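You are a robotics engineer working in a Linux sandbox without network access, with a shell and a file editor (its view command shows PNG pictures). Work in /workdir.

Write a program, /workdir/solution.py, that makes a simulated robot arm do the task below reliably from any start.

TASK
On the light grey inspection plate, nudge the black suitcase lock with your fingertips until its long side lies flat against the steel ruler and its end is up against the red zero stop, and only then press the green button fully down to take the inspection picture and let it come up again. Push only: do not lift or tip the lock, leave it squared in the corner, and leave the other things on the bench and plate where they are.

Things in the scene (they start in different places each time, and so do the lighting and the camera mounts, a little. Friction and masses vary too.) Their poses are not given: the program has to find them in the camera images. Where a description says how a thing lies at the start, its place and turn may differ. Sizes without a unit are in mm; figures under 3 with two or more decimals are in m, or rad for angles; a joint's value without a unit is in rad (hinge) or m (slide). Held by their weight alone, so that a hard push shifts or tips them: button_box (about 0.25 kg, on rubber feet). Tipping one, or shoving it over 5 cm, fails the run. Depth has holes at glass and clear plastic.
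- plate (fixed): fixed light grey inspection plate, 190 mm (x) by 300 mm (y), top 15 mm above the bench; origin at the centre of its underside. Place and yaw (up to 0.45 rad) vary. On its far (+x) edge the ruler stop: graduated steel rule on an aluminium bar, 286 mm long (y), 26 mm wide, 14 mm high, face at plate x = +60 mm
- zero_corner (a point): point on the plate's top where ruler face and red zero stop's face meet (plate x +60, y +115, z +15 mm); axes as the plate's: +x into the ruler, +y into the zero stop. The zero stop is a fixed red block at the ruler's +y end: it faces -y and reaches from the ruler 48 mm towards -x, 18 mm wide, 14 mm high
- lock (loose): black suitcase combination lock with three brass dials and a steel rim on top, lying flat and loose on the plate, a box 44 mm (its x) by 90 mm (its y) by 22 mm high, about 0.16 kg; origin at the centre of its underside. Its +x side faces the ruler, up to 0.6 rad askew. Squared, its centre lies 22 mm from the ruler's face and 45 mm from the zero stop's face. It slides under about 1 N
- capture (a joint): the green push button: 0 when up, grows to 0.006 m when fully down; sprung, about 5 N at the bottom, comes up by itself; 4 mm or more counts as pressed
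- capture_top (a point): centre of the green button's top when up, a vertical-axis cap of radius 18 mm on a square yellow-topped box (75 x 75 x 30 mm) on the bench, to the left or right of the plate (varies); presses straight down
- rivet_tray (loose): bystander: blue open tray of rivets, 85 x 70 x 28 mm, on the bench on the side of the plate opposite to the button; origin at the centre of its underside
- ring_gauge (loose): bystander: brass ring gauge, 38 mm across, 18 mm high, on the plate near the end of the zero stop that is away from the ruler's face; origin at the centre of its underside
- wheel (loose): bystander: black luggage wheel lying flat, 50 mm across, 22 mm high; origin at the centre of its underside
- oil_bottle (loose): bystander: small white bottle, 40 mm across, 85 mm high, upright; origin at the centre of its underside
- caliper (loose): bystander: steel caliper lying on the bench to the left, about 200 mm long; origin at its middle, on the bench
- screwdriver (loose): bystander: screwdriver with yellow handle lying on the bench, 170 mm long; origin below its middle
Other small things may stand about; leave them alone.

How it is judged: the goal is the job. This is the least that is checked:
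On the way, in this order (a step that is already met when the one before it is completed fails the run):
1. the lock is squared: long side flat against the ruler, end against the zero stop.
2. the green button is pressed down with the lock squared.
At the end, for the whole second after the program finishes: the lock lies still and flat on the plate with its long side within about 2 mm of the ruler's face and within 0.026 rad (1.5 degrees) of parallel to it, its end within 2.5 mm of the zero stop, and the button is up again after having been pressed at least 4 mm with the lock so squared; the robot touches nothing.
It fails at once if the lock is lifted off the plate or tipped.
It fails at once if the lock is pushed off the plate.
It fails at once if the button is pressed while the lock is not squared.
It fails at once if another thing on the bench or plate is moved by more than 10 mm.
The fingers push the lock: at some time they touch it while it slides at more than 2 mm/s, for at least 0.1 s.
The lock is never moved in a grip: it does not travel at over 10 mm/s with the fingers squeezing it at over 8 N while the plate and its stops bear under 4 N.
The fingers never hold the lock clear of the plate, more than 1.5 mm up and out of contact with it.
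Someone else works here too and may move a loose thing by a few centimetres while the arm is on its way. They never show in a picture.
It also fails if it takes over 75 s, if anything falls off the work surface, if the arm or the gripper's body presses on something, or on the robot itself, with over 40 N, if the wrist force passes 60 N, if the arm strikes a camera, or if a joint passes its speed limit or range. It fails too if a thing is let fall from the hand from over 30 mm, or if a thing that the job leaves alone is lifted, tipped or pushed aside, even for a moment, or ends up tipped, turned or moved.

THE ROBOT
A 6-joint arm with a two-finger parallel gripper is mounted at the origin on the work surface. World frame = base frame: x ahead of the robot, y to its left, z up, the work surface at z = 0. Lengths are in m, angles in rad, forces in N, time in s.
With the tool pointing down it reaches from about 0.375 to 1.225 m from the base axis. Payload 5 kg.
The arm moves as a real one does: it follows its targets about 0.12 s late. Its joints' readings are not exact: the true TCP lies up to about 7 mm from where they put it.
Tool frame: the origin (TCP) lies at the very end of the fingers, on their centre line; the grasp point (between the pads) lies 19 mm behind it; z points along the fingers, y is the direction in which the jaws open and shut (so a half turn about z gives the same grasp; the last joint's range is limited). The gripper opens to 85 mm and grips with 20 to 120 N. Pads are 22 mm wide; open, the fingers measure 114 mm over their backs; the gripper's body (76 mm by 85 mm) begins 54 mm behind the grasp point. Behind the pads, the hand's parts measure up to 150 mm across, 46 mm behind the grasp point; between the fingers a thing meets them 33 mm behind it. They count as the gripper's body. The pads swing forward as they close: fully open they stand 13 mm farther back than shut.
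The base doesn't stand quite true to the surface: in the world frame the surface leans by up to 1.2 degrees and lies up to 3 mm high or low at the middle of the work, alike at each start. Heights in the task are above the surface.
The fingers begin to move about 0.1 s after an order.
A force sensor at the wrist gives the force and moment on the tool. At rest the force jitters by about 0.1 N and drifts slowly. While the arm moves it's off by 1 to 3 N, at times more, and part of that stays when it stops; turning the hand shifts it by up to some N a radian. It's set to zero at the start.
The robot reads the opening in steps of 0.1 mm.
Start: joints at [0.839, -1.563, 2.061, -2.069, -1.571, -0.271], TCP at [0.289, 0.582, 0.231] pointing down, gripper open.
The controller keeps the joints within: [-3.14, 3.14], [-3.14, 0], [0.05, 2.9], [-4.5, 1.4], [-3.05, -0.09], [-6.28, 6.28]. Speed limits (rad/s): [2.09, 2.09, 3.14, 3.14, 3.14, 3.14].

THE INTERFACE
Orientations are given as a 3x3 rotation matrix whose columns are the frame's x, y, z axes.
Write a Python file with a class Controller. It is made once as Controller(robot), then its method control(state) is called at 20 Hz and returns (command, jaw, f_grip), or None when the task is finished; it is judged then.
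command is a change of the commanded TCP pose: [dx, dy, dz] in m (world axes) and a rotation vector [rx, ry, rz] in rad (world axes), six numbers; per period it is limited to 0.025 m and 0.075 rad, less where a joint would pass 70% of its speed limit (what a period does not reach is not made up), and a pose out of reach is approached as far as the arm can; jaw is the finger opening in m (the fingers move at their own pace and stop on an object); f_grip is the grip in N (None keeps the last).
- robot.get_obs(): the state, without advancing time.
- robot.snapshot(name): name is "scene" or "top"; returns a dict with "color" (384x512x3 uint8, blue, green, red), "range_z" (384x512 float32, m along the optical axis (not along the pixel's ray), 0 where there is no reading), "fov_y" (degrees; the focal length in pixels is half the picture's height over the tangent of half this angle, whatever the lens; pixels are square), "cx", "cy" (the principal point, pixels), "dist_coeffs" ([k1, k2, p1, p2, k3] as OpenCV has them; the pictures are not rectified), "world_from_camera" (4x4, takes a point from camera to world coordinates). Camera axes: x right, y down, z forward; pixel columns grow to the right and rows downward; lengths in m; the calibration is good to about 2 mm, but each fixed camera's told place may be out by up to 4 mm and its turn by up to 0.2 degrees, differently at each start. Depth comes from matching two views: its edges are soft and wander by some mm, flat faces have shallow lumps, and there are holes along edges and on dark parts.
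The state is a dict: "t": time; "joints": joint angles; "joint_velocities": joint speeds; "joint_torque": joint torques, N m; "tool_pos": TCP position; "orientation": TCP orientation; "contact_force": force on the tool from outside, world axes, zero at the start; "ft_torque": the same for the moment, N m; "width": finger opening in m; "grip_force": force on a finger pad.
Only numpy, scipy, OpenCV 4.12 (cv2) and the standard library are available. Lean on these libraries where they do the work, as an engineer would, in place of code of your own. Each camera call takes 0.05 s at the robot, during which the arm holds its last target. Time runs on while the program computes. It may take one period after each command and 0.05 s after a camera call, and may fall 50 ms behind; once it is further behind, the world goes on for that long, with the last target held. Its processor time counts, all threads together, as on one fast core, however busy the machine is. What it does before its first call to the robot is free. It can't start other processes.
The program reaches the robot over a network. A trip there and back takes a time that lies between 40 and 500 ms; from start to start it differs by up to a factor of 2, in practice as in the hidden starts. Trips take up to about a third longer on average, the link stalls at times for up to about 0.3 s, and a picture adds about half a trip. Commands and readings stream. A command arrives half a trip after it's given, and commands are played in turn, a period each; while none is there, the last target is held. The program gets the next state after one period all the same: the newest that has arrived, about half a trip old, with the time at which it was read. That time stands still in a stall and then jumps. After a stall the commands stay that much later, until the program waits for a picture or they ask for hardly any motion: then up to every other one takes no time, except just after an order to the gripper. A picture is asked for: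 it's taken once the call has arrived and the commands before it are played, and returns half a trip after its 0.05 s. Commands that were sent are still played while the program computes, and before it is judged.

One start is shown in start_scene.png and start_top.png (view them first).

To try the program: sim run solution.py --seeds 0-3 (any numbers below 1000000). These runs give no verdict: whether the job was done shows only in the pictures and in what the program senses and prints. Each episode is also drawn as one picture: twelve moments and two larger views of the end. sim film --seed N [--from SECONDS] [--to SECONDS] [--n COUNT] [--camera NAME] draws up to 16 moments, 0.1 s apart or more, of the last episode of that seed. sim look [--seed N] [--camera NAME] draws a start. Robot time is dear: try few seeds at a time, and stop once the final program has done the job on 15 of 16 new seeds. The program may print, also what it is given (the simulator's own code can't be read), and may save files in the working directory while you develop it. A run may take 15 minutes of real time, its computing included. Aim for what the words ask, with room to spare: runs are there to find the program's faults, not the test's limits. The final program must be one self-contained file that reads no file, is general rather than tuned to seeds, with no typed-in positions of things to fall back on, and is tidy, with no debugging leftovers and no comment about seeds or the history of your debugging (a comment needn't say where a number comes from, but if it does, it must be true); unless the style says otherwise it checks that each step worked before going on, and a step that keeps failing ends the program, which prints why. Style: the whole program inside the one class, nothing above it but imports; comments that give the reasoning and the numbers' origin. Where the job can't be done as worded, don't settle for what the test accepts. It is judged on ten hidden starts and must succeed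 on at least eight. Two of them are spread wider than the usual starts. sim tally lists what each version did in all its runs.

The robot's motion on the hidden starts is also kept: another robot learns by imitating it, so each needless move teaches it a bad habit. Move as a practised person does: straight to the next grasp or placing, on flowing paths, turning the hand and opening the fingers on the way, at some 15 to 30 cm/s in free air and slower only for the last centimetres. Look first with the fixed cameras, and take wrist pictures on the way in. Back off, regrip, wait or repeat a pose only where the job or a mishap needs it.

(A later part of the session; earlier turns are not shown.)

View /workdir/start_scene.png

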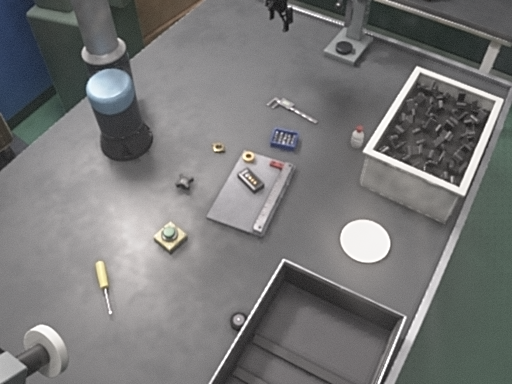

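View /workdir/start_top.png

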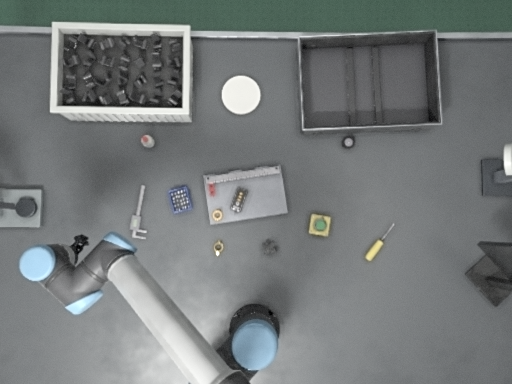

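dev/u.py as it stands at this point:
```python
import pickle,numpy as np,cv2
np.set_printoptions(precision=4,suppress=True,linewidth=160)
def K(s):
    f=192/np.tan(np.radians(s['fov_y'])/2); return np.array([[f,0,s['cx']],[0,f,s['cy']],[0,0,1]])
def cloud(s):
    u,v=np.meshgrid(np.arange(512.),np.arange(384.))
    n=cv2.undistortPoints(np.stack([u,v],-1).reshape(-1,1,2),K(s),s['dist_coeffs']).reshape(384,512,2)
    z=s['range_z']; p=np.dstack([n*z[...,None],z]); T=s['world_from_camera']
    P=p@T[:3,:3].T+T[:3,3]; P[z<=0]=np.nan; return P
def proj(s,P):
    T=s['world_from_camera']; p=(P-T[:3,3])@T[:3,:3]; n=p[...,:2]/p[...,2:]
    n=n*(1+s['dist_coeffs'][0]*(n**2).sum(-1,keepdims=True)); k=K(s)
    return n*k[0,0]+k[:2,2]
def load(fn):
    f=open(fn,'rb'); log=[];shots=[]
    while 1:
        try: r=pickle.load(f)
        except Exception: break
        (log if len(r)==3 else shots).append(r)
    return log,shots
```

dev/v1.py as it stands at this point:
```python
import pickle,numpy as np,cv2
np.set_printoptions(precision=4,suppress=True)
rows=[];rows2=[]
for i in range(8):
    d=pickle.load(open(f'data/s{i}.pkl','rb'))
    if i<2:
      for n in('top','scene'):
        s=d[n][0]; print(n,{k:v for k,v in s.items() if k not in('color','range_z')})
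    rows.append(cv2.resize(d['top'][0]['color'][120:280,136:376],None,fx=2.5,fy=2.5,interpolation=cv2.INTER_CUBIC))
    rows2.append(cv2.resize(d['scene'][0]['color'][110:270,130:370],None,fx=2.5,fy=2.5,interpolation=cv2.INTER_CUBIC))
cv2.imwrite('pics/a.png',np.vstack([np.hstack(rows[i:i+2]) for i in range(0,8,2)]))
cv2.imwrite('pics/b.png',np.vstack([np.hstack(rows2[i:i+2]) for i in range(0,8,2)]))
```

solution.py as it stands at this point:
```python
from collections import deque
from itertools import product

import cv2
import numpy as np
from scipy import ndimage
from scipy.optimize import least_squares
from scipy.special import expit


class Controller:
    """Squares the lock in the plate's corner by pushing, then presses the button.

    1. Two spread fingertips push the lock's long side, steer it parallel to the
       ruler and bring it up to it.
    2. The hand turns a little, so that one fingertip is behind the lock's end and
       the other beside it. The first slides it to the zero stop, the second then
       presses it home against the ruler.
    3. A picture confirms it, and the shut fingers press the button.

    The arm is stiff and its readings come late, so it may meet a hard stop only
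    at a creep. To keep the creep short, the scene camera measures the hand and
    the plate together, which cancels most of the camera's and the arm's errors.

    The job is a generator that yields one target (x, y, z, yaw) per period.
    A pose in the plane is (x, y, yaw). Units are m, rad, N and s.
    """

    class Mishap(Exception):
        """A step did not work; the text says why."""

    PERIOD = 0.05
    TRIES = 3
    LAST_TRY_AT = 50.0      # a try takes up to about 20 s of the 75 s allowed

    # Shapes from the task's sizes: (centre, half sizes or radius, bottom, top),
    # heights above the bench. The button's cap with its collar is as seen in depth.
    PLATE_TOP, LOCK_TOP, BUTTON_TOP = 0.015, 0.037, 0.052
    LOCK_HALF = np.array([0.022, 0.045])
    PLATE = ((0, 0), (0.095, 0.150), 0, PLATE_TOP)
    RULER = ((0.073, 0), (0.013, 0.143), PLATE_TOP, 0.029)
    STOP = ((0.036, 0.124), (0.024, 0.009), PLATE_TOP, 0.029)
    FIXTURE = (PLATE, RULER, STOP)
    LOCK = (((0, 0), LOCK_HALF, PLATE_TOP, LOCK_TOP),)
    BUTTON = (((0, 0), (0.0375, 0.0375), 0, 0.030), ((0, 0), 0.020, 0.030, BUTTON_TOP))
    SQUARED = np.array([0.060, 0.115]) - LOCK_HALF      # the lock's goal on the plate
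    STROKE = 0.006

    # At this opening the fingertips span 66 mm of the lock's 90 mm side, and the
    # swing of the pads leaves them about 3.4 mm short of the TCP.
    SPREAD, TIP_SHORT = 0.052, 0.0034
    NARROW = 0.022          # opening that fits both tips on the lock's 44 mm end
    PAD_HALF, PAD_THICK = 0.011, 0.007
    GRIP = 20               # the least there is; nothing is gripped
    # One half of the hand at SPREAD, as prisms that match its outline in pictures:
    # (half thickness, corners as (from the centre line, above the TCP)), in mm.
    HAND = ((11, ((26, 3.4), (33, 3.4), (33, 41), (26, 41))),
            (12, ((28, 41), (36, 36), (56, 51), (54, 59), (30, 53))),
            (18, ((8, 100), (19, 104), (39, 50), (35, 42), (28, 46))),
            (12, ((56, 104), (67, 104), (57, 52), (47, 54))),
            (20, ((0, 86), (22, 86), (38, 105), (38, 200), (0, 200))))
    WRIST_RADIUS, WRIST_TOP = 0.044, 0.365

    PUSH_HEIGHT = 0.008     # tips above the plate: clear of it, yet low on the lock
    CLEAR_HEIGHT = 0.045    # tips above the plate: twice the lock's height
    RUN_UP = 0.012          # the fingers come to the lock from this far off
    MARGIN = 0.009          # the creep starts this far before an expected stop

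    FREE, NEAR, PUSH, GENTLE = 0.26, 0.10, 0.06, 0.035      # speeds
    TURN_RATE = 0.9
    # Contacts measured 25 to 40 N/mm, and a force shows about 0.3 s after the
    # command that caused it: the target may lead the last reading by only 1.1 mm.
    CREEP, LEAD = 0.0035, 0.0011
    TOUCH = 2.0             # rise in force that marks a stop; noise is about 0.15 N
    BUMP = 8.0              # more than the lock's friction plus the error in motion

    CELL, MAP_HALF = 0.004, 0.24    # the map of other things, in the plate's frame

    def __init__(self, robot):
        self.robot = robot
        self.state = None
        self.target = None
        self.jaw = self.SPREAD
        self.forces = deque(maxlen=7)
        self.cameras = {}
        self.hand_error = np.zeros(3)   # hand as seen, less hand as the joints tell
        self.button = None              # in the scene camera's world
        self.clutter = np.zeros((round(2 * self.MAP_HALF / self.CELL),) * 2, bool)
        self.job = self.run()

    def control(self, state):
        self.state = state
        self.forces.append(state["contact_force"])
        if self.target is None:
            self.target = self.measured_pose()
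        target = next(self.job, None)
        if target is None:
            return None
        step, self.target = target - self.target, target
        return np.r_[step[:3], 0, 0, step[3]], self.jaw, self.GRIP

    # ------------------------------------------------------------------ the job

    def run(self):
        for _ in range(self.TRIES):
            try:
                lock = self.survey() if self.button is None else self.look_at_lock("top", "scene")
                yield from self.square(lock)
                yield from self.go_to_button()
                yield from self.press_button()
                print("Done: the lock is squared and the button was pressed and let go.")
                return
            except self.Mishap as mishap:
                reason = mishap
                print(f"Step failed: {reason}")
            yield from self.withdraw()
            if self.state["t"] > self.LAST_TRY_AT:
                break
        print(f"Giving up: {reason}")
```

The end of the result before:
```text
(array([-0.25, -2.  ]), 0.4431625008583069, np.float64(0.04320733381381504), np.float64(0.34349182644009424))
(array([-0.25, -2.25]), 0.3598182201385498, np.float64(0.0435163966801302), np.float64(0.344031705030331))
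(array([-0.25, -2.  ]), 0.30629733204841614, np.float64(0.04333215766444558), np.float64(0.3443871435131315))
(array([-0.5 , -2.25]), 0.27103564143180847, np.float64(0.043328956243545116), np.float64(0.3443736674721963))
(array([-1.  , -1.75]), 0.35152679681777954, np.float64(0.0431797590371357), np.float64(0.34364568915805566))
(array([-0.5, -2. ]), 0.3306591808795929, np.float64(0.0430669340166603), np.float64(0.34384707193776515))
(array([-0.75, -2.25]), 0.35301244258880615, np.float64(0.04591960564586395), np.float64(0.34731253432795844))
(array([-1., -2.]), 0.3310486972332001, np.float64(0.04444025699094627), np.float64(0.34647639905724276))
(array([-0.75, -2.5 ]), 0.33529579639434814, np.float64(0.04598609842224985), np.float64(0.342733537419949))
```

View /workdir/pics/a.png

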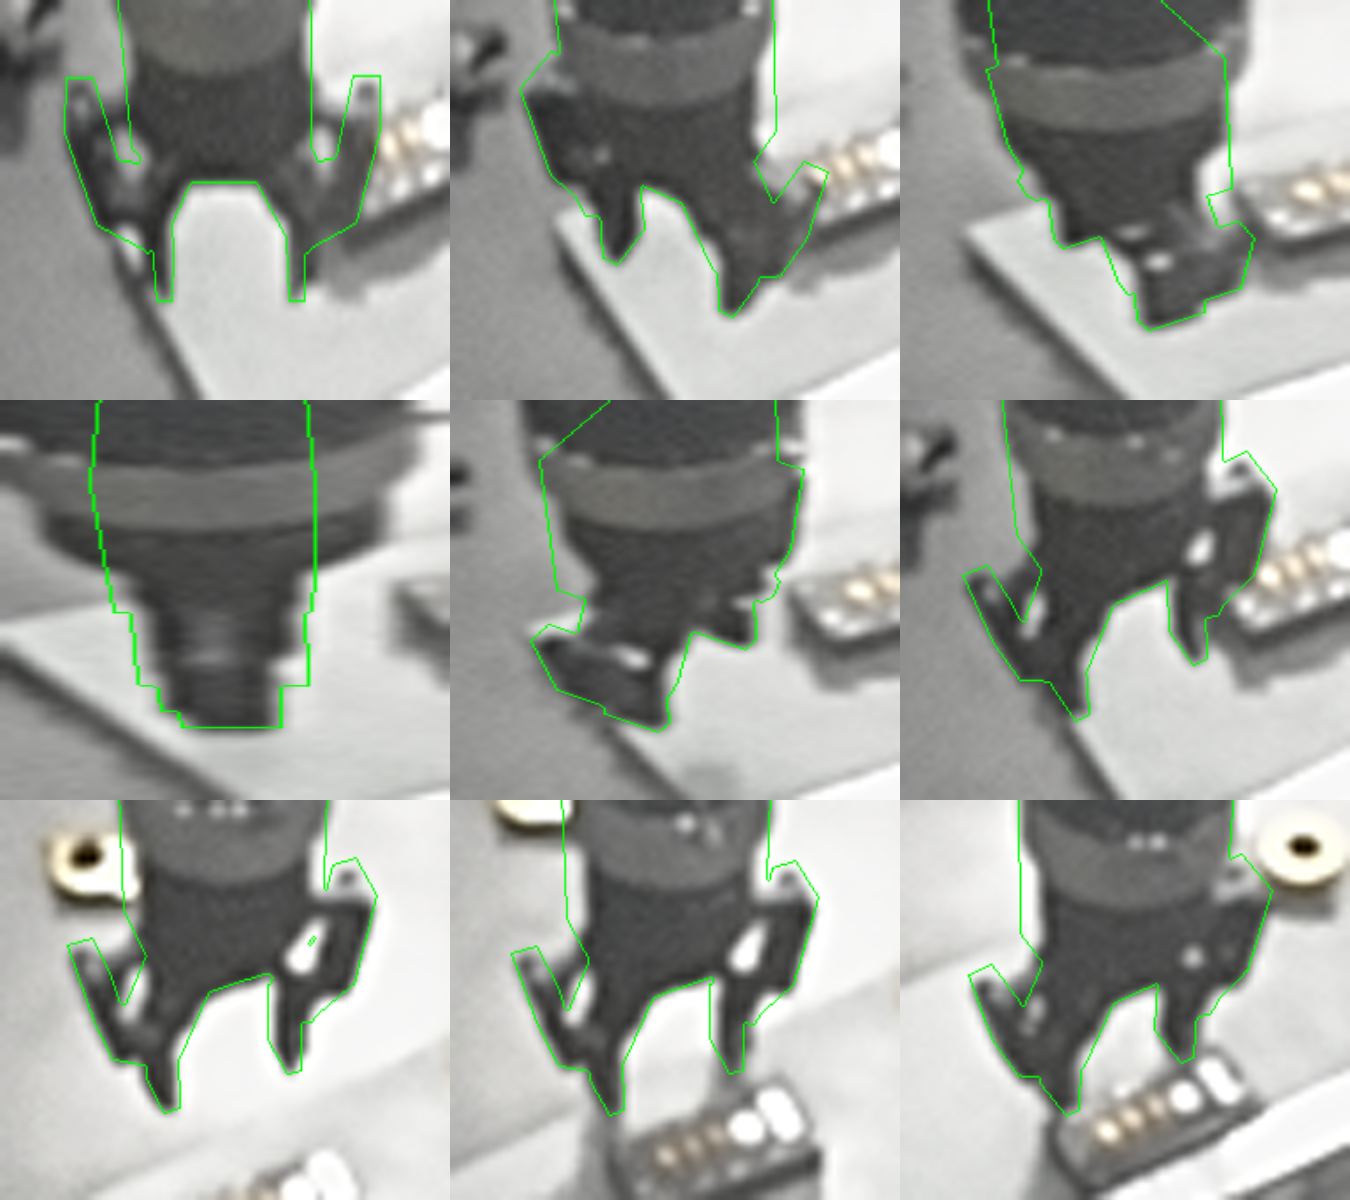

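```bash
cd /workdir; sed -i 's/WRIST_RADIUS, WRIST_TOP = 0.044, 0.365/WRIST_RADIUS, WRIST_TOP = 0.046, 0.344/; s/(18, ((8, 100)/(17, ((8, 100)/' solution.py; cat >> solution.py <<'E'

    def square(self, lock):
        """Push the lock from where it lies into the corner."""
        lock, route = yield from self.come_to(lock)
        if route["clearing"]:
            yield from self.push_along(route)
            yield from self.move(self.lift_off(self.rot(route["poses"][0, 2]) @ [-1, 0]))
            lock, route = yield from self.come_to(route["poses"][-1])
            if route["clearing"]:
                raise self.Mishap("the lock still has no room to be turned")
        yield from self.push_along(route)
        side = yield from self.push_to_ruler()
        yield from self.slide_to_stop(side)

    def come_to(self, lock):
        """Stop just above the start of the push and look again: the lock may have been moved."""
        start = self.push_start(self.plan(lock)["poses"][0])
        # Stay on the far side of the lock from the scene camera, so as not to hide it.
        camera = self.cameras["scene"]
        toward = self.local(camera["plate"], camera["eye"][:2]) - lock[:2]
        toward /= np.linalg.norm(toward)
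        start[:2] -= toward * max(0, (start[:2] - lock[:2]) @ toward + 0.02)
        self.jaw = self.SPREAD
        yield from self.move([(self.on_plate(start, self.CLEAR_HEIGHT), self.FREE)], ease=0.6)
        yield from self.settle()
        view = self.view("scene")
        self.measure_hand(view)
        lock = self.find_lock([view])
        self.map_clutter([view], lock)
        return lock, self.plan(lock, self.measured_pose()[3] - self.plate()[2])

    def push_along(self, route):
        """Come down behind the lock and push it through the route's poses."""
        poses = route["poses"]
        start = self.push_start(poses[0])
        self.jaw = route["jaw"]
        legs = [(self.on_plate(start, self.CLEAR_HEIGHT - 0.005), 1.5 * self.NEAR),
                (self.on_plate(start, self.PUSH_HEIGHT), self.NEAR)]
        for i, pose in enumerate(poses):
            legs.append((self.on_plate(self.push_start(pose, 0), self.PUSH_HEIGHT),
                         self.PUSH if i else self.GENTLE))
        yield from self.move(legs, guard=True)

    def push_to_ruler(self):
        """Creep until the ruler stops the lock; returns the x at which its near side was felt."""
        touch = yield from self.creep(self.along([1, 0]), 2.5 * self.MARGIN, "the ruler")
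        yield from self.move([(touch - 0.003 * self.along([1, 0]), self.GENTLE)], ease=0.1)
        return self.local(self.plate(), touch[:2])[0] + self.PAD_HALF

    def slide_to_stop(self, side):
        """Reach round the lock's free corner, slide it to the zero stop and press it home."""
        lock = self.find_lock([self.view("scene")])
        if abs(lock[0] - self.SQUARED[0]) > 0.009 or abs(lock[2]) > 0.2:
            raise self.Mishap("the lock does not lie along the ruler")

        # Turned by 0.38 rad, the rear finger reaches 19 mm further in than the front one.
        # With the front one 3 mm off the lock, it pushes 6 mm outside the lock's
        # middle line, which steers the lock's nose onto the ruler.
        turn, gap = 0.38, 0.003
        front = self.rot(turn) @ [self.PAD_HALF, self.SPREAD / 2]
        rear = self.rot(turn) @ [self.PAD_HALF, -self.SPREAD / 2]
        behind = lock[1] - self.LOCK_HALF[1] - self.RUN_UP
        arrive = max(self.SQUARED[1] - self.LOCK_HALF[1] - self.MARGIN, behind)
        x = side - gap - front[0]
        legs = [((side - gap - self.PAD_HALF, behind + self.SPREAD / 2, 0), self.NEAR),
                ((x, behind - rear[1], turn), self.NEAR),
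                ((x, min(behind + self.RUN_UP, arrive) - rear[1], turn), self.GENTLE),
                ((x, arrive - rear[1], turn), self.PUSH)]
        yield from self.move([(self.on_plate(p, self.PUSH_HEIGHT), v) for p, v in legs], guard=True)
        touch = yield from self.creep(self.along([0, 1]), 2.5 * self.MARGIN, "the zero stop")

        # Unload the stop, or its friction would keep the lock from closing up to the ruler.
        yield from self.move([(touch + self.along([0.0005, -0.001]), self.GENTLE)], ease=0.1)
        yield from self.settle(0.0003)
        touch = yield from self.creep(self.along([1, 0]), 2.5 * gap, "the ruler")
        if abs(self.local(self.plate(), touch[:2])[0] + front[0] - side) > 0.004:
            raise self.Mishap("the lock is wedged off the ruler")

    def go_to_button(self):
        """Leave the lock, stop above the button and check in a picture that all is ready."""
        yield from self.move(self.lift_off([-1, -1]) + [(self.over_button(0.045), self.FREE)],
                             ease=0.45, shut_when_clear=True)
        yield from self.settle(0.004)
        views = [self.view("top"), self.view("scene")]
        lock = self.find_lock(views)
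        # The touches proved the last millimetres; depth is only good for a coarse check.
        if np.abs(lock[:2] - self.SQUARED).max() > 0.007 or abs(lock[2]) > 0.15:
            raise self.Mishap("the picture does not show the lock in the corner")
        self.button = self.find_button(views[1], self.button)

    def press_button(self):
        """Press until the button's end stop is felt, and feel it follow the fingers up."""
        down = np.array([0, 0, -1.0, 0])
        yield from self.move([(self.over_button(0.03), self.NEAR),
                              (self.over_button(self.MARGIN), self.NEAR)], guard=True)
        # The spring starts at about 1.5 N and its stroke takes up the overshoot,
        # so the cap can be met faster than a hard stop.
        top = yield from self.creep(down, 2.5 * self.MARGIN, "the button", rise=1.0, haste=3)
        free = np.median(self.forces, axis=0)[2]
        while (room := self.STROKE - 0.001 - (self.target - top) @ down) > 1e-6:
            yield self.target + down * min(room, 3 * self.CREEP * self.PERIOD)
        # The spring alone gives about 5 N, so 8 N means the end stop.
        bottom = yield from self.creep(down, self.STROKE, "the button's end stop", rise=8.0, zero=free)

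        stuck = False
        for target in self.move([(top, self.GENTLE), (top - 0.05 * down, 1.5 * self.NEAR)]):
            yield target
            depth = top[2] - self.state["tool_pos"][2]
            stuck |= depth > 0.7 * (top[2] - bottom[2]) and self.state["contact_force"][2] - free < 0.5
        yield from self.settle(0.01)
        if top[2] - bottom[2] < 0.75 * self.STROKE:
            raise self.Mishap("the button did not go fully down")
        if stuck:
            raise self.Mishap("the button did not come up")

    def withdraw(self):
        """After a mishap, rise far enough for the scene camera to see the plate."""
        pose = self.target.copy()
        pose[2] = max(pose[2], 0.16)
        yield from self.move([(pose, 1.5 * self.NEAR)])

    def lift_off(self, away):
        """Legs that part from the lock before rising, so that friction cannot lift it."""
        parted = self.target + 0.006 * self.along(away)
        risen = parted + [0, 0, self.CLEAR_HEIGHT - self.PUSH_HEIGHT, 0]
        return [(parted, self.GENTLE), (risen, self.NEAR)]

    # ------------------------------------------------------- planning the push

    def plan(self, lock, hand_yaw=None):
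        """The best route to the ruler or, if the lock is hemmed in, a short push that frees it.

        A route's poses are the lock's (x, y, direction of the push, half size along it).
        """
        room = ndimage.distance_transform_edt(np.pad(~self.clutter, 1))[1:-1, 1:-1] * self.CELL
        _, poses = self.route_to_ruler(lock, room, hand_yaw)
        if poses is not None:
            return dict(poses=poses, jaw=self.SPREAD, clearing=False)
        for length in (0.02, 0.035, 0.05, 0.07):
            options = []
            for face in range(4):
                heading, jaw = lock[2] + face * np.pi / 2, (self.SPREAD, self.NARROW)[face % 2]
                first = np.r_[lock[:2], heading, self.LOCK_HALF[face % 2]]
                poses = np.linspace(first, np.r_[self.world(first, [length, 0]), first[2:]], 6)
                cost = self.crowding(poses, jaw, room)
                if cost < np.inf:
                    cost += self.route_to_ruler(np.r_[poses[-1, :2], lock[2]], room)[0]
                options.append((cost, poses, jaw))
            cost, poses, jaw = min(options, key=lambda option: option[0])
            if cost < np.inf:
                return dict(poses=poses, jaw=jaw, clearing=True)
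        raise self.Mishap("there is no way to push the lock without touching other things")

    def route_to_ruler(self, lock, room, hand_yaw=None):
        """Cost and poses of the best turn-then-straight push; no poses if none is safe.

        A lock pushed at two points by grippy pads follows the hand through any turn
        down to a pivot about its inner front corner. That corner is the one nearest
        the ruler, so it is led along an arc whose radius may shrink to nothing.
        """
        half_x, half_y = self.LOCK_HALF
        skew = self.wrap(lock[2])
        best = (np.inf, None)
        skews = [skew] + [skew - np.copysign(np.pi, skew)] * int(abs(skew) > 0.8)
        for first, radius in product(skews, (0.04, 0.02, 0.01, 0)):
            sense = np.copysign(1, first)
            a = np.linspace(first, 0, 2 + int(abs(first) / 0.15))
            ahead, across = np.c_[np.cos(a), np.sin(a)], np.c_[-np.sin(a), np.cos(a)]
            arm = sense * (half_y + radius) * across - half_x * ahead
            turn = np.c_[lock[:2] + arm - arm[0], a, np.full(len(a), half_x)]
            left = self.SQUARED[0] - self.MARGIN - turn[-1, 0]
            if left < 0:
                # Already close to the ruler. With little skew, the creep squares it.
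                if abs(first) > 0.2:
                    continue
                turn, left = np.array([[self.SQUARED[0] - self.MARGIN, lock[1], 0, half_x]]), 0
                turn = np.r_[turn - [half_y * abs(first), 0, 0, 0], turn]
            # The straight part may slant by 0.35, well inside the pads' friction of about 1.
            for slant in (0.35, 0, -0.35):
                poses = np.r_[turn[:-1], np.linspace(turn[-1], turn[-1] + [left, slant * left, 0, 0], 4)]
                to_stop = self.SQUARED[1] - poses[-1, 1]
                if to_stop < 0.008:
                    continue
                cost = (abs(first) * (1.3 - 8 * radius) + 3 * to_stop + 30 * max(0, 0.02 - to_stop)
                        + self.crowding(poses, self.SPREAD, room))
                if hand_yaw is not None:
                    cost += 0.3 * abs(self.wrap(first - hand_yaw))
                if cost < best[0]:
                    best = (cost, poses)
        return best

    def crowding(self, poses, jaw, room):
        """Cost of how near a push takes the lock and fingers to other things; inf if too near."""
        def swept(frames, points):
            c, s = np.cos(frames[:, 2:3]), np.sin(frames[:, 2:3])
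            x, y = np.transpose(points)
            return np.dstack([frames[:, :1] + c * x - s * y, frames[:, 1:2] + s * x + c * y])

        def to_clutter(xy):
            i = np.clip((xy + self.MAP_HALF) // self.CELL, 0, len(room) - 1).astype(int)
            return room[i[..., 0], i[..., 1]].min(1)

        def to_part(xy, part):
            return self.outside(xy, part).min(1)

        half = [poses[0, 3], self.LOCK_HALF.sum() - poses[0, 3]]
        lock = swept(poses, np.array(list(product(np.linspace(-1, 1, 5), repeat=2))) * half)
        hands = np.array([self.push_start(poses[0])] + [self.push_start(p, 0) for p in poses])
        reach = jaw / 2 + self.PAD_THICK
        tips = swept(hands, list(product((-self.PAD_HALF, 0, self.PAD_HALF), (-reach, 0, reach))))
        askew = np.abs(poses[:, 2]) > 0.05
        cost = 0
        # Gaps along the way, and the least allowed. The lock may keep a gap it starts with.
        for gaps, least, may_keep in (
                (to_clutter(tips), 0.009, False),
                (np.minimum(to_part(tips, self.RULER), to_part(tips, self.STOP)), 0.007, False),
                (to_clutter(lock), 0.009, True),
                (to_part(lock, self.STOP), 0.008, True),
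                (to_part(lock, self.RULER) + ~askew * 0.012 * (poses[-1, 0] < self.SQUARED[0] - 0.004), 0.008, True),
                (-self.outside(poses[:, :2], self.PLATE), 0.032, True)):
            if gaps.min() < (min(least, gaps[0] - 0.001) if may_keep else least):
                return np.inf
            cost += 30 * max(0, least + 0.012 - gaps.min())
        return cost

    def push_start(self, pose, run_up=RUN_UP):
        """The hand's pose with its fingers run_up behind the pushed face."""
        return np.r_[self.world(pose, [-pose[3] - self.PAD_HALF - run_up, 0]), pose[2]]

    # ------------------------------------------------------------------ motion

    def move(self, legs, ease=0.3, guard=False, shut_when_clear=False):
        """Flow through (pose, speed) legs; averaging over `ease` seconds rounds the corners."""
        knots, times = [self.target], [0]
        for pose, speed in legs:
            step = pose - knots[-1]
            step[3] = self.wrap(step[3])        # the hand is the same after half a turn
            knots.append(knots[-1] + step)
            times.append(times[-1] + max(np.linalg.norm(step[:3]) / speed, abs(step[3]) / self.TURN_RATE, 1e-6))
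        n = round(ease / self.PERIOD)
        ticks = np.arange(2 - n, np.ceil(times[-1] / self.PERIOD) + n) * self.PERIOD
        window = np.hanning(n + 2)[1:-1]
        path = np.transpose([np.convolve(np.interp(ticks, times, axis), window / window.sum(), "valid")
                             for axis in np.transpose(knots)])
        for i, target in enumerate(path):
            # The first readings are still those from before the move.
            if guard and i >= self.forces.maxlen:
                if np.linalg.norm(self.forces[-1] - np.median(self.forces, axis=0)) > self.BUMP:
                    yield from self.recoil()
                    raise self.Mishap("the fingers met something on the way")
            if shut_when_clear and target[2] > knots[0][2] + 0.03:
                self.jaw = 0.0
            yield target

    def recoil(self):
        """Give way to an unexpected force as fast as a period allows."""
        force = self.forces[-1] - np.median(self.forces, axis=0)
        goal = self.measured_pose() + np.r_[0.004 * force / np.linalg.norm(force), 0]
        yield from self.move([(goal, self.FREE)], ease=self.PERIOD)

    def creep(self, direction, limit, what, rise=TOUCH, haste=1, zero=None):
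        """Advance until the opposing force rises; returns the last pose read before that."""
        start, before = self.target, self.measured_pose()
        loads = deque([-self.forces[-1] @ direction[:3]], maxlen=20)
        for _ in range(round(limit / self.CREEP / self.PERIOD) + 40):
            here, load = self.measured_pose(), -self.forces[-1] @ direction[:3]
            if load - (np.median(loads) if zero is None else zero) > rise:
                if haste == 1:
                    yield self.target - direction * ((self.target - before) @ direction)
                return start + direction * ((before - start) @ direction)
            loads.append(load)
            before = here
            done = (self.target - start) @ direction
            allowed = min(max(0, (here - start) @ direction) + haste * self.LEAD, limit)
            yield self.target + direction * np.clip(allowed - done, 0, haste * self.CREEP * self.PERIOD)
        yield from self.move([(start, self.GENTLE)])
        raise self.Mishap(f"{what} was not felt where it should be")

    def settle(self, within=0.002):
        """Hold until the late readings show the arm at its target."""
        for _ in range(40):
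            if np.linalg.norm(self.state["tool_pos"] - self.target[:3]) < within:
                return
            yield self.target
        self.target = self.measured_pose()
        raise self.Mishap("the arm did not reach its target")

    def measured_pose(self):
        axis = self.state["orientation"][:, 0]
        return np.r_[self.state["tool_pos"], np.arctan2(axis[1], axis[0])]

    # ---------------------------------------------------------------- geometry

    @staticmethod
    def rot(angle):
        return np.array([[np.cos(angle), -np.sin(angle)], [np.sin(angle), np.cos(angle)]])

    @staticmethod
    def wrap(angle):
        """The same angle, give or take half turns, nearest to zero."""
        return (angle + np.pi / 2) % np.pi - np.pi / 2

    @staticmethod
    def outside(xy, part):
        """How far points lie outside a part's rectangle; negative inside."""
        return (np.abs(xy - part[0]) - part[1]).max(-1)

    def local(self, pose, xy):
        return (xy - pose[:2]) @ self.rot(pose[2])

    def world(self, pose, xy):
        return np.asarray(xy) @ self.rot(pose[2]).T + pose[:2]

    def plate(self):
        """The plate's pose as the arm must be told it."""
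        yaw = np.mean([camera["plate"][2] for camera in self.cameras.values()])
        return np.r_[self.cameras["scene"]["plate"][:2] - self.hand_error[:2], yaw]

    def along(self, xy):
        """A vector in the plate's axes, as a change of target."""
        return np.r_[self.rot(self.plate()[2]) @ xy, 0, 0]

    def bench_z(self, xy):
        return self.cameras["scene"]["bench"] @ np.r_[xy, 1] - self.hand_error[2]

    def on_plate(self, pose, height):
        """The target for a hand pose in the plate's frame, the tips `height` above the plate."""
        plate = self.plate()
        xy = self.world(plate, pose[:2])
        return np.r_[xy, self.bench_z(xy) + self.PLATE_TOP + height - self.TIP_SHORT, plate[2] + pose[2]]

    def over_button(self, height):
        xy = self.button - self.hand_error[:2]
        return np.r_[xy, self.bench_z(xy) + self.BUTTON_TOP + height, self.target[3]]

    # ------------------------------------------------------------------ vision

    def survey(self):
        """Find everything before the arm hides it; returns the lock's pose on the plate."""
        views = [self.view("top"), self.view("scene")]
        self.find_plate(views)
        lock = self.find_lock(views)
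        self.map_clutter(views, lock)
        self.button = self.find_button(views[1], self.greenest(views))
        return lock

    def look_at_lock(self, *names):
        return self.find_lock([self.view(name) for name in names])

    def view(self, name):
        """A picture with each pixel's height above the bench, the arm masked out."""
        shot = self.robot.snapshot(name)
        if name not in self.cameras:
            self.cameras[name] = self.describe_camera(shot)
        camera, depth = self.cameras[name], shot["range_z"]
        height = np.where(depth > 0, camera["eye_height"] + camera["drop"] * depth, 0).astype(np.float32)
        smooth = cv2.medianBlur(height, 3)
        xy = camera["foot"] + camera["slope"] * smooth[..., None]
        by_hand = np.hypot(*np.moveaxis(xy - self.state["tool_pos"][:2], 2, 0)) < 0.09
        arm = smooth > np.where(by_hand, np.clip(self.state["tool_pos"][2] - 0.03, 0.048, 0.1), 0.1)
        ok = (depth > 0) & (cv2.dilate(arm.astype(np.uint8), np.ones((7, 7), np.uint8)) == 0)
        return dict(camera=camera, shot=shot, foot=camera["foot"][ok], slope=camera["slope"][ok],
                    height=height[ok], smooth=smooth[ok], xy=xy[ok], ok=ok)

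    def describe_camera(self, shot):
        """The bench plane, and each pixel's ray as xy = foot + slope * height above the bench."""
        depth, mount = shot["range_z"], shot["world_from_camera"]
        rows, cols = depth.shape
        focal = rows / 2 / np.tan(np.radians(shot["fov_y"]) / 2)
        lens = (np.array([[focal, 0, shot["cx"]], [0, focal, shot["cy"]], [0, 0, 1]]),
                np.asarray(shot["dist_coeffs"], float))
        pixels = np.dstack(np.meshgrid(np.arange(cols), np.arange(rows))).astype(np.float32)
        flat = cv2.undistortPoints(pixels.reshape(-1, 1, 2), *lens).reshape(rows, cols, 2)
        eye, rays = mount[:3, 3], np.dstack([flat, np.ones_like(depth)]) @ mount[:3, :3].T

        # Most of what lies near z = 0 in front of the robot is bare bench.
        points = (eye + rays[::3, ::3] * depth[::3, ::3, None]).reshape(-1, 3)
        points = points[(np.abs(points - [0.6, 0, 0]) < [0.3, 0.5, 0.03]).all(1)]
        terms, bare = np.c_[points[:, :2], np.ones(len(points))], slice(None)
        for _ in range(8):
            bench = np.linalg.lstsq(terms[bare], points[bare, 2], rcond=None)[0]
            bare = np.abs(terms @ bench - points[:, 2]) < 0.008
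        drop = rays[..., 2] - rays[..., :2] @ bench[:2]
        eye_height = eye[2] - bench @ np.r_[eye[:2], 1]
        slope = rays[..., :2] / drop[..., None]
        return dict(eye=eye, axes=mount[:3, :3], lens=lens, rays=rays, bench=bench, drop=drop,
                    eye_height=eye_height, slope=slope, foot=eye[:2] - slope * eye_height)

    def render(self, parts, pose, foot, slope):
        """The heights that parts at a pose add along rays, with edges as soft as the depth's."""
        foot, slope, total = self.local(pose, foot), slope @ self.rot(pose[2]), 0
        for centre, size, bottom, top in parts:
            hit = 0
            # Three layers; a ray that has hit an upper one counts for those below.
            for height in top - (top - bottom) * np.array([0, 1 / 2, 5 / 6]):
                at = foot + slope * height - centre
                off = np.linalg.norm(at, axis=1, keepdims=True) if np.isscalar(size) else np.abs(at)
                hit = np.maximum(hit, expit((size - off) / 0.0022).prod(1))
                total = total + hit * (top - bottom) / 3
        return total

    def search(self, parts, xy, heights, radius, cell, yaws):
        """Coarse pose: the place and yaw at which the parts explain most of the heights."""
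        n = int(radius / cell)
        low = xy.min(0) - n * cell
        index = np.rint((xy - low) / cell).astype(int)
        shape = index.max(0) + n + 1
        index = np.ravel_multi_index(index.T, shape)
        count, total = (np.bincount(index, weights, shape.prod()).reshape(shape).astype(np.float32)
                        for weights in (None, heights))
        grid = np.mgrid[-n:n + 1, -n:n + 1].reshape(2, -1).T * cell
        upright = self.render(parts, np.zeros(3), grid, 0 * grid).reshape(2 * n + 1, -1).astype(np.float32)
        found = []
        for yaw in yaws:
            model = cv2.warpAffine(upright, cv2.getRotationMatrix2D((n, n), np.degrees(yaw), 1), upright.shape)
            gain = (2 * cv2.matchTemplate(total, model, cv2.TM_CCORR)
                    - cv2.matchTemplate(count, model ** 2, cv2.TM_CCORR))
            _, best, _, at = cv2.minMaxLoc(gain)
            found.append((best, *(low + (np.array(at[::-1]) + n) * cell), yaw))
        return np.array(max(found)[1:])

    def refine(self, model, guess, heights, what):
        """Fit a pose and a height offset; fail unless the model explains the relief."""
        if len(heights) < 100:
            raise self.Mishap(f"{what} is hidden")
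        fit = least_squares(lambda p: model(p) + p[3] - heights, np.r_[guess, 0], loss="cauchy",
                            f_scale=0.009, x_scale=[1, 1, 15, 1], ftol=1e-4, max_nfev=12)
        if not np.corrcoef(model(fit.x), heights)[0, 1] > 0.55:
            raise self.Mishap(f"{what} is not in the pictures")
        return fit.x[:3]

    def find_plate(self, views):
        """Each camera keeps its own pose of the plate, as each is out in its own way."""
        top = views[0]
        ahead = (np.abs(top["xy"] - [0.65, 0]) < [0.45, 0.6]).all(1)
        guess = self.search(self.FIXTURE, top["xy"][ahead], np.clip(top["height"][ahead], -0.01, 0.035),
                            0.185, 0.008, np.linspace(-0.9, 0.9, 19))
        for view in views:
            at = self.local(guess, view["xy"])
            # The rim and the stops fix the pose; the middle only holds the lock.
            use = ((self.outside(at, self.PLATE) < 0.025)
                   & ((self.outside(at, self.PLATE) > -0.02) | (at > self.SQUARED + [0, 0.025]).any(1)))
            foot, slope = view["foot"][use], view["slope"][use]
            view["camera"]["plate"] = self.refine(lambda p: self.render(self.FIXTURE, p, foot, slope),
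                                                  guess, view["height"][use], "the plate")

    def find_lock(self, views):
        """The lock's pose on the plate, from depth: glints and shadows spoil its colour outline."""
        rays = []
        for view in views:
            plate = view["camera"]["plate"]
            use = self.outside(self.local(plate, view["xy"]), self.PLATE) < 0.03
            rays.append((self.local(plate, view["foot"][use]), view["slope"][use] @ self.rot(plate[2]),
                         view["height"][use]))
        foot, slope, heights = (np.concatenate(column) for column in zip(*rays))
        if len(heights) < 100:
            raise self.Mishap("the plate is hidden")
        ground = self.render(self.FIXTURE, np.zeros(3), foot, slope)
        xy, relief = foot + slope * self.LOCK_TOP, heights - ground
        guess = self.search(self.LOCK, xy, relief, 0.056, 0.004, np.arange(16) * np.pi / 16)
        near = self.outside(self.local(guess, xy), self.LOCK[0]) < 0.025
        foot, slope = foot[near], slope[near]
        # Where the lock hides a stop or the bench, it adds less or more than its own height.
        share = (self.LOCK_TOP - ground[near]) / (self.LOCK_TOP - self.PLATE_TOP)
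        pose = self.refine(lambda p: share * self.render(self.LOCK, p, foot, slope),
                           guess, relief[near], "the lock")
        return np.r_[pose[:2], self.wrap(pose[2])]

    def map_clutter(self, views, lock):
        """Note, where it can be seen, what else stands as high as the pushing fingertips."""
        xy = np.concatenate([self.local(view["camera"]["plate"], view["xy"]) for view in views])
        heights = np.concatenate([view["height"] for view in views])
        near = (np.abs(xy) < self.MAP_HALF).all(1)
        edges = np.linspace(-self.MAP_HALF, self.MAP_HALF, len(self.clutter) + 1)
        count, total = (ndimage.gaussian_filter(np.histogram2d(*xy[near].T, edges, weights=weights)[0], 1)
                        for weights in (None, heights[near]))
        cells = np.dstack(np.meshgrid(edges[:-1], edges[:-1], indexing="ij")) + self.CELL / 2
        known = np.minimum.reduce([self.outside(cells, self.RULER), self.outside(cells, self.STOP),
                                   self.outside(self.local(lock, cells), self.LOCK[0])]) < 0.009
        tall = np.where(count > 0.4, total > count * (self.PLATE_TOP + self.PUSH_HEIGHT), self.clutter)
        self.clutter = ndimage.binary_opening(tall & ~known, np.ones((2, 2)))

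    def greenest(self, views):
        """Where the greenest spot at the button's height is; glare may bleach it for one camera."""
        found = []
        for view in views:
            blue, green, red = cv2.split(cv2.GaussianBlur(view["shot"]["color"].astype(np.float32), (0, 0), 2))
            score = (green - np.maximum(blue, red))[view["ok"]] * (np.abs(view["smooth"] - self.BUTTON_TOP) < 0.015)
            found.append((score.max(), *view["xy"][score.argmax()]))
        if max(found)[0] < 12:
            raise self.Mishap("the green button is not in the pictures")
        return np.array(max(found)[1:])

    def find_button(self, view, near):
        """The cap's centre, looked for widely enough to follow a box that has been moved."""
        use = (np.abs(view["xy"] - near) < 0.11).all(1)
        if use.sum() < 100:
            raise self.Mishap("the button is hidden")
        guess = self.search(self.BUTTON, view["xy"][use], view["height"][use], 0.06, 0.004,
                            np.arange(6) * np.pi / 12)
        use = self.outside(self.local(guess, view["xy"]), self.BUTTON[0]) < 0.02
        foot, slope = view["foot"][use], view["slope"][use]
        return self.refine(lambda p: self.render(self.BUTTON, p, foot, slope),
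                           guess, view["height"][use], "the button")[:2]

    def measure_hand(self, view):
        """Set hand_error: across the line of sight from the fingers' outline, along it from depth."""
        camera, shot, state = view["camera"], view["shot"], self.robot.get_obs()
        tcp, zoom, slack = state["tool_pos"], 4, 7      # slack: pixels searched each way

        def project(half, corners, side):
            points = np.array([(x, side * y, -z) for y, z in corners for x in (-half, half)]) / 1000
            points = (tcp + points @ state["orientation"].T - camera["eye"]) @ camera["axes"]
            return cv2.projectPoints(points, np.zeros(3), np.zeros(3), *camera["lens"])[0][:, 0]

        prisms = [project(*part, side) for part in self.HAND for side in (-1, 1)]
        fingers = np.concatenate(prisms[:6])
        low, high = fingers.min(0).astype(int) - slack - 3, fingers.max(0).astype(int) + slack + 5
        if (low < 0).any() or (high > shot["range_z"].shape[::-1]).any():
            raise self.Mishap("the hand is out of the picture")
        crop = shot["color"][low[1]:high[1], low[0]:high[0]].mean(2, dtype=np.float32)
        seen = cv2.resize(np.log(crop + 20), None, fx=zoom, fy=zoom, interpolation=cv2.INTER_CUBIC)

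        def draw(shapes):
            canvas = np.zeros_like(seen)
            for shape in shapes:
                corners = np.rint((shape - low + 0.5) * zoom - 0.5).astype(np.int32)
                cv2.fillConvexPoly(canvas, cv2.convexHull(corners), 1)
            return canvas

        # Match the directions of edges, dark inside, so that the lighting hardly matters.
        edges = np.dstack(np.gradient(seen))
        edges /= np.linalg.norm(edges, axis=2, keepdims=True) + 0.05
        model = -np.dstack(np.gradient(cv2.GaussianBlur(draw(prisms), (0, 0), zoom / 2)))
        model *= cv2.dilate(draw([fingers]), np.ones((3 * zoom + 1,) * 2, np.uint8))[..., None]
        n = slack * zoom
        _, score, _, at = cv2.minMaxLoc(cv2.matchTemplate(edges, model[n:-n, n:-n], cv2.TM_CCORR_NORMED))
        sight = tcp - camera["eye"]
        per_pixel = sight @ camera["axes"][:, 2] / camera["lens"][0][0, 0]
        across = camera["axes"][:, :2] @ (np.array(at) - n) / zoom * per_pixel

        # The thin black fingers give poor depth; the wrist's round side and flat cap give good.
        sight /= np.linalg.norm(sight)
        lean = np.linalg.norm(sight[:2])
        points = (camera["rays"] * shot["range_z"][..., None]).reshape(-1, 3) + camera["eye"] - tcp - across
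        radius = np.hypot(points[:, 0], points[:, 1])
        wall = (np.abs(points[:, 2] - 0.24) < 0.05) & (radius < 0.07) & (-points[:, :2] @ sight[:2] > 0.8 * lean * radius)
        cap = (np.abs(points[:, 2] - self.WRIST_TOP) < 0.03) & (radius < 0.025)
        if score < 0.12 or min(wall.sum(), cap.sum()) < 20:
            raise self.Mishap("the hand is not in the picture where the joints put it")
        beyond = np.mean([(self.WRIST_RADIUS - np.median(radius[wall])) / lean,
                          (np.median(points[cap, 2]) - self.WRIST_TOP) / sight[2]])
        self.hand_error = across + beyond * sight
E
python3 - <<'E'
s=open('/workdir/solution.py').read()
s=s.replace('''            lock, route = yield from self.come_to(route["poses"][-1])
''','''            lock, route = yield from self.come_to(np.r_[route["poses"][-1, :2], lock[2]])
''')
open('/workdir/solution.py','w').write(s)
E
cat > dev/t3.py <<'E'
from u import *
import sys,time; sys.path.insert(0,'.')
from solution import Controller as C
cv2.setNumThreads(1)
class R:
    def __init__(s,sh,st): s.sh=sh; s.st=st
    def snapshot(s,n): x=s.sh[n]; return x[0] if isinstance(x,list) else x
    def get_obs(s): return s.st
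def draw(c,l,r):
    im=np.full((300,360,3),255,np.uint8); f=lambda q:np.rint(np.c_[.18-q[:,1],.12-q[:,0]]*1000).astype(np.int32)
    sq=np.array([[1,1],[1,-1],[-1,-1],[-1,1]])
    for q in f(np.argwhere(c.clutter)*c.CELL-c.MAP_HALF+.002): cv2.circle(im,tuple(q),2,(0,150,255),-1)
    for b in c.FIXTURE: cv2.polylines(im,[f(sq*b[1]+b[0])],True,(0,0,0))
    if r:
      for p in r['poses']:
        cv2.polylines(im,[f(c.world(p,sq*[p[3],.067-p[3]]))],True,(200,200,200))
      for h in [c.push_start(r['poses'][0])]+[c.push_start(p,0) for p in r['poses']]:
        for s in(-1,1): cv2.polylines(im,[f(c.world(h,sq*[.011,.0035]+[0,s*(r['jaw']/2+.0035)]))],True,(0,0,255) if r['clearing'] else (255,0,0))
    cv2.polylines(im,[f(c.world(l,sq*c.LOCK_HALF))],True,(0,140,0),2); return im
if __name__=='__main__':
  ims=[]
  for i in range(40):
    d=pickle.load(open(f'data/s{i}.pkl','rb')); c=C(R(d,d['st'])); c.state=d['st']; t=time.process_time()
    l=c.survey(); t1=time.process_time(); r=c.plan(l); print(i,l,r['poses'][0,2].round(2),r['clearing'],c.button,round(t1-t,2),round(time.process_time()-t1,3))
    ims.append(draw(c,l,r)); cv2.putText(ims[-1],str(i),(5,20),0,.6,(0,0,0))
  k=[1,2,3,6,7,10,11,12,13,16,18,21,22,24,26,29,32,33,35,36]; ims=[ims[i] for i in k]
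  cv2.imwrite('pics/a.png',np.vstack([np.hstack(ims[i:i+4]) for i in range(0,20,4)]))
  for fn in 'pq':
    S=load(f'data/{fn}0.pkl')[1]; c=C(R(*S[0])); c.state=S[0][1]; c.survey()
    for s in S[1:11]:
        c.robot=R(*s); c.state=s[1]; t=time.process_time(); v=c.view('scene'); c.measure_hand(v); l=c.find_lock([v]); c.map_clutter([v],l); print(c.hand_error*1000,l,time.process_time()-t)
E
OMP_NUM_THREADS=1 OPENBLAS_NUM_THREADS=1 python3 dev/t3.py
```

View /workdir/pics/a.png

```text
0 [-0.0337 -0.0161 -0.1426] -0.14 False [ 0.468  -0.2976] 0.21 0.003
1 [-0.0309 -0.041  -1.0868] -1.09 False [0.5604 0.3351] 0.22 0.004
2 [-0.036   0.0011 -0.4566] -0.46 False [ 0.5429 -0.2341] 0.22 0.003
3 [-0.0151 -0.0055  0.6925] 0.69 False [0.5174 0.3493] 0.21 0.002
4 [-0.0458 -0.0638  0.2645] 0.26 False [0.4677 0.2805] 0.22 0.003
5 [-0.0437 -0.043   0.1189] 0.12 False [ 0.4081 -0.3711] 0.22 0.003
6 [-0.0131 -0.0423  0.3423] 0.34 False [ 0.3429 -0.3962] 0.23 0.003
7 [-0.0163  0.0244  1.5411] -1.6 False [0.4667 0.3916] 0.22 0.003
8 [-0.0208 -0.0131 -0.4191] -0.42 False [0.5178 0.4116] 0.21 0.003
9 [-0.0192 -0.0131 -0.3878] -0.39 False [ 0.4878 -0.2913] 0.23 0.003
10 [-0.0263 -0.0507 -1.5297] 1.61 False [0.4923 0.2967] 0.23 0.005
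11 [-0.0345 -0.0543  1.0021] 1.0 False [0.4687 0.2885] 0.22 0.007
12 [-0.0133  0.0423 -0.5431] -0.54 False [ 0.4016 -0.2466] 0.21 0.003
13 [-0.0229 -0.0401 -1.3634] -1.36 False [ 0.3892 -0.3093] 0.22 0.005
14 [-0.0244 -0.0164  0.2942] 0.29 False [0.4256 0.392 ] 0.22 0.003
15 [-0.0174  0.0342  0.0062] 0.01 False [0.4652 0.2025] 0.22 0.003
16 [-0.0303 -0.0573  0.0655] 0.07 False [ 0.3801 -0.2239] 0.22 0.003
17 [-0.0485 -0.044  -0.1594] -0.16 False [0.3579 0.4163] 0.21 0.003
18 [-0.0311  0.0129 -1.2979] -1.3 False [0.422 0.245] 0.21 0.003
19 [-0.035  -0.0192 -0.088 ] -0.09 False [0.4774 0.3241] 0.22 0.003
20 [-0.0538 -0.0037 -0.005 ] -0.0 False [ 0.4417 -0.2636] 0.21 0.003
21 [-0.019  -0.068   1.0392] 1.04 False [ 0.4335 -0.2515] 0.21 0.006
22 [-0.011   0.0319  0.2675] 0.27 False [0.534  0.3629] 0.22 0.003
23 [-0.0148 -0.0755  0.3312] 0.33 False [ 0.3931 -0.2   ] 0.21 0.003
24 [-0.0364 -0.0418  1.5251] 1.53 False [ 0.367  -0.2493] 0.21 0.007
25 [-0.0283 -0.0747 -0.2789] -0.28 False [0.4957 0.2864] 0.22 0.003
26 [-0.0331 -0.0725 -1.5312] 1.61 False [0.4459 0.2017] 0.23 0.006
27 [-0.0592 -0.0387 -0.0476] -0.05 False [ 0.4824 -0.2939] 0.22 0.003
28 [-0.0197 -0.0426 -0.2576] -0.26 False [ 0.3751 -0.2257] 0.21 0.003
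29 [-0.0259 -0.0721  0.9054] 0.91 False [0.5828 0.2471] 0.22 0.006
30 [-0.0282 -0.0531 -0.1395] -0.14 False [ 0.5237 -0.2755] 0.22 0.003
31 [ 0.0007 -0.0565 -0.0116] -0.01 False [0.4852 0.2729] 0.22 0.002
32 [-0.0163  0.0274 -0.6701] -0.67 False [0.4411 0.3229] 0.22 0.002
33 [-0.0174 -0.0125 -0.9231] -0.92 False [0.375  0.4218] 0.21 0.003
34 [-0.0509 -0.0721  0.2168] 0.22 False [0.4747 0.3044] 0.21 0.003
35 [-0.0064  0.0371 -0.3702] -0.37 False [0.5493 0.3844] 0.19 0.003
36 [-0.0186 -0.0812 -0.3013] -0.3 False [ 0.4787 -0.2174] 0.19 0.003
37 [-0.0468 -0.069  -0.0142] -0.01 False [ 0.4332 -0.2442] 0.2 0.002
38 [-0.0078 -0.0569 -0.3501] -0.35 False [0.5143 0.3987] 0.2 0.003
39 [ 0.0065  0.0031 -0.0221] -0.02 False [0.4805 0.2   ] 0.2 0.003
[-4.7227  4.1479  4.4592] [-0.0326 -0.0167 -0.1536] 0.03668943099999922
[-3.8086  4.2188  5.0965] [-0.0346 -0.019  -0.1893] 0.03623859100000004
[-2.9025  4.2259  4.512 ] [-0.0314 -0.0186 -0.1322] 0.03690056199999958
[-9.7722 10.4789 16.4848] [-0.0309 -0.0179 -0.1163] 0.03515318100000009
[-5.9495  1.9272  3.4426] [-0.0317 -0.0153 -0.1222] 0.03680518300000024
[-4.3998  3.6778  3.9589] [-0.0307 -0.0172 -0.1232] 0.037673322999999925
[-2.6999  3.8462  6.9737] [ 0.0391 -0.0146  0.0348] 0.03715256199999928
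[-6.1405  1.9916  6.2329] [ 0.0366 -0.0159 -0.0354] 0.03665659199999993
[-6.8976  1.4785  5.0887] [0.0398 0.0668 0.0081] 0.03709965300000029
[-8.9509 11.4654 16.1912] [ 0.0383  0.0697 -0.0425] 0.03569154100000027
[-3.211   1.8661  7.13  ] [-0.034  -0.0168 -0.092 ] 0.037851363999999776
[-4.7389  2.5739  7.0027] [-0.0332 -0.0167 -0.1101] 0.03600600200000059
[-6.0809  3.1951  6.3562] [ 0.0365 -0.0173 -0.0235] 0.03610144199999965
```

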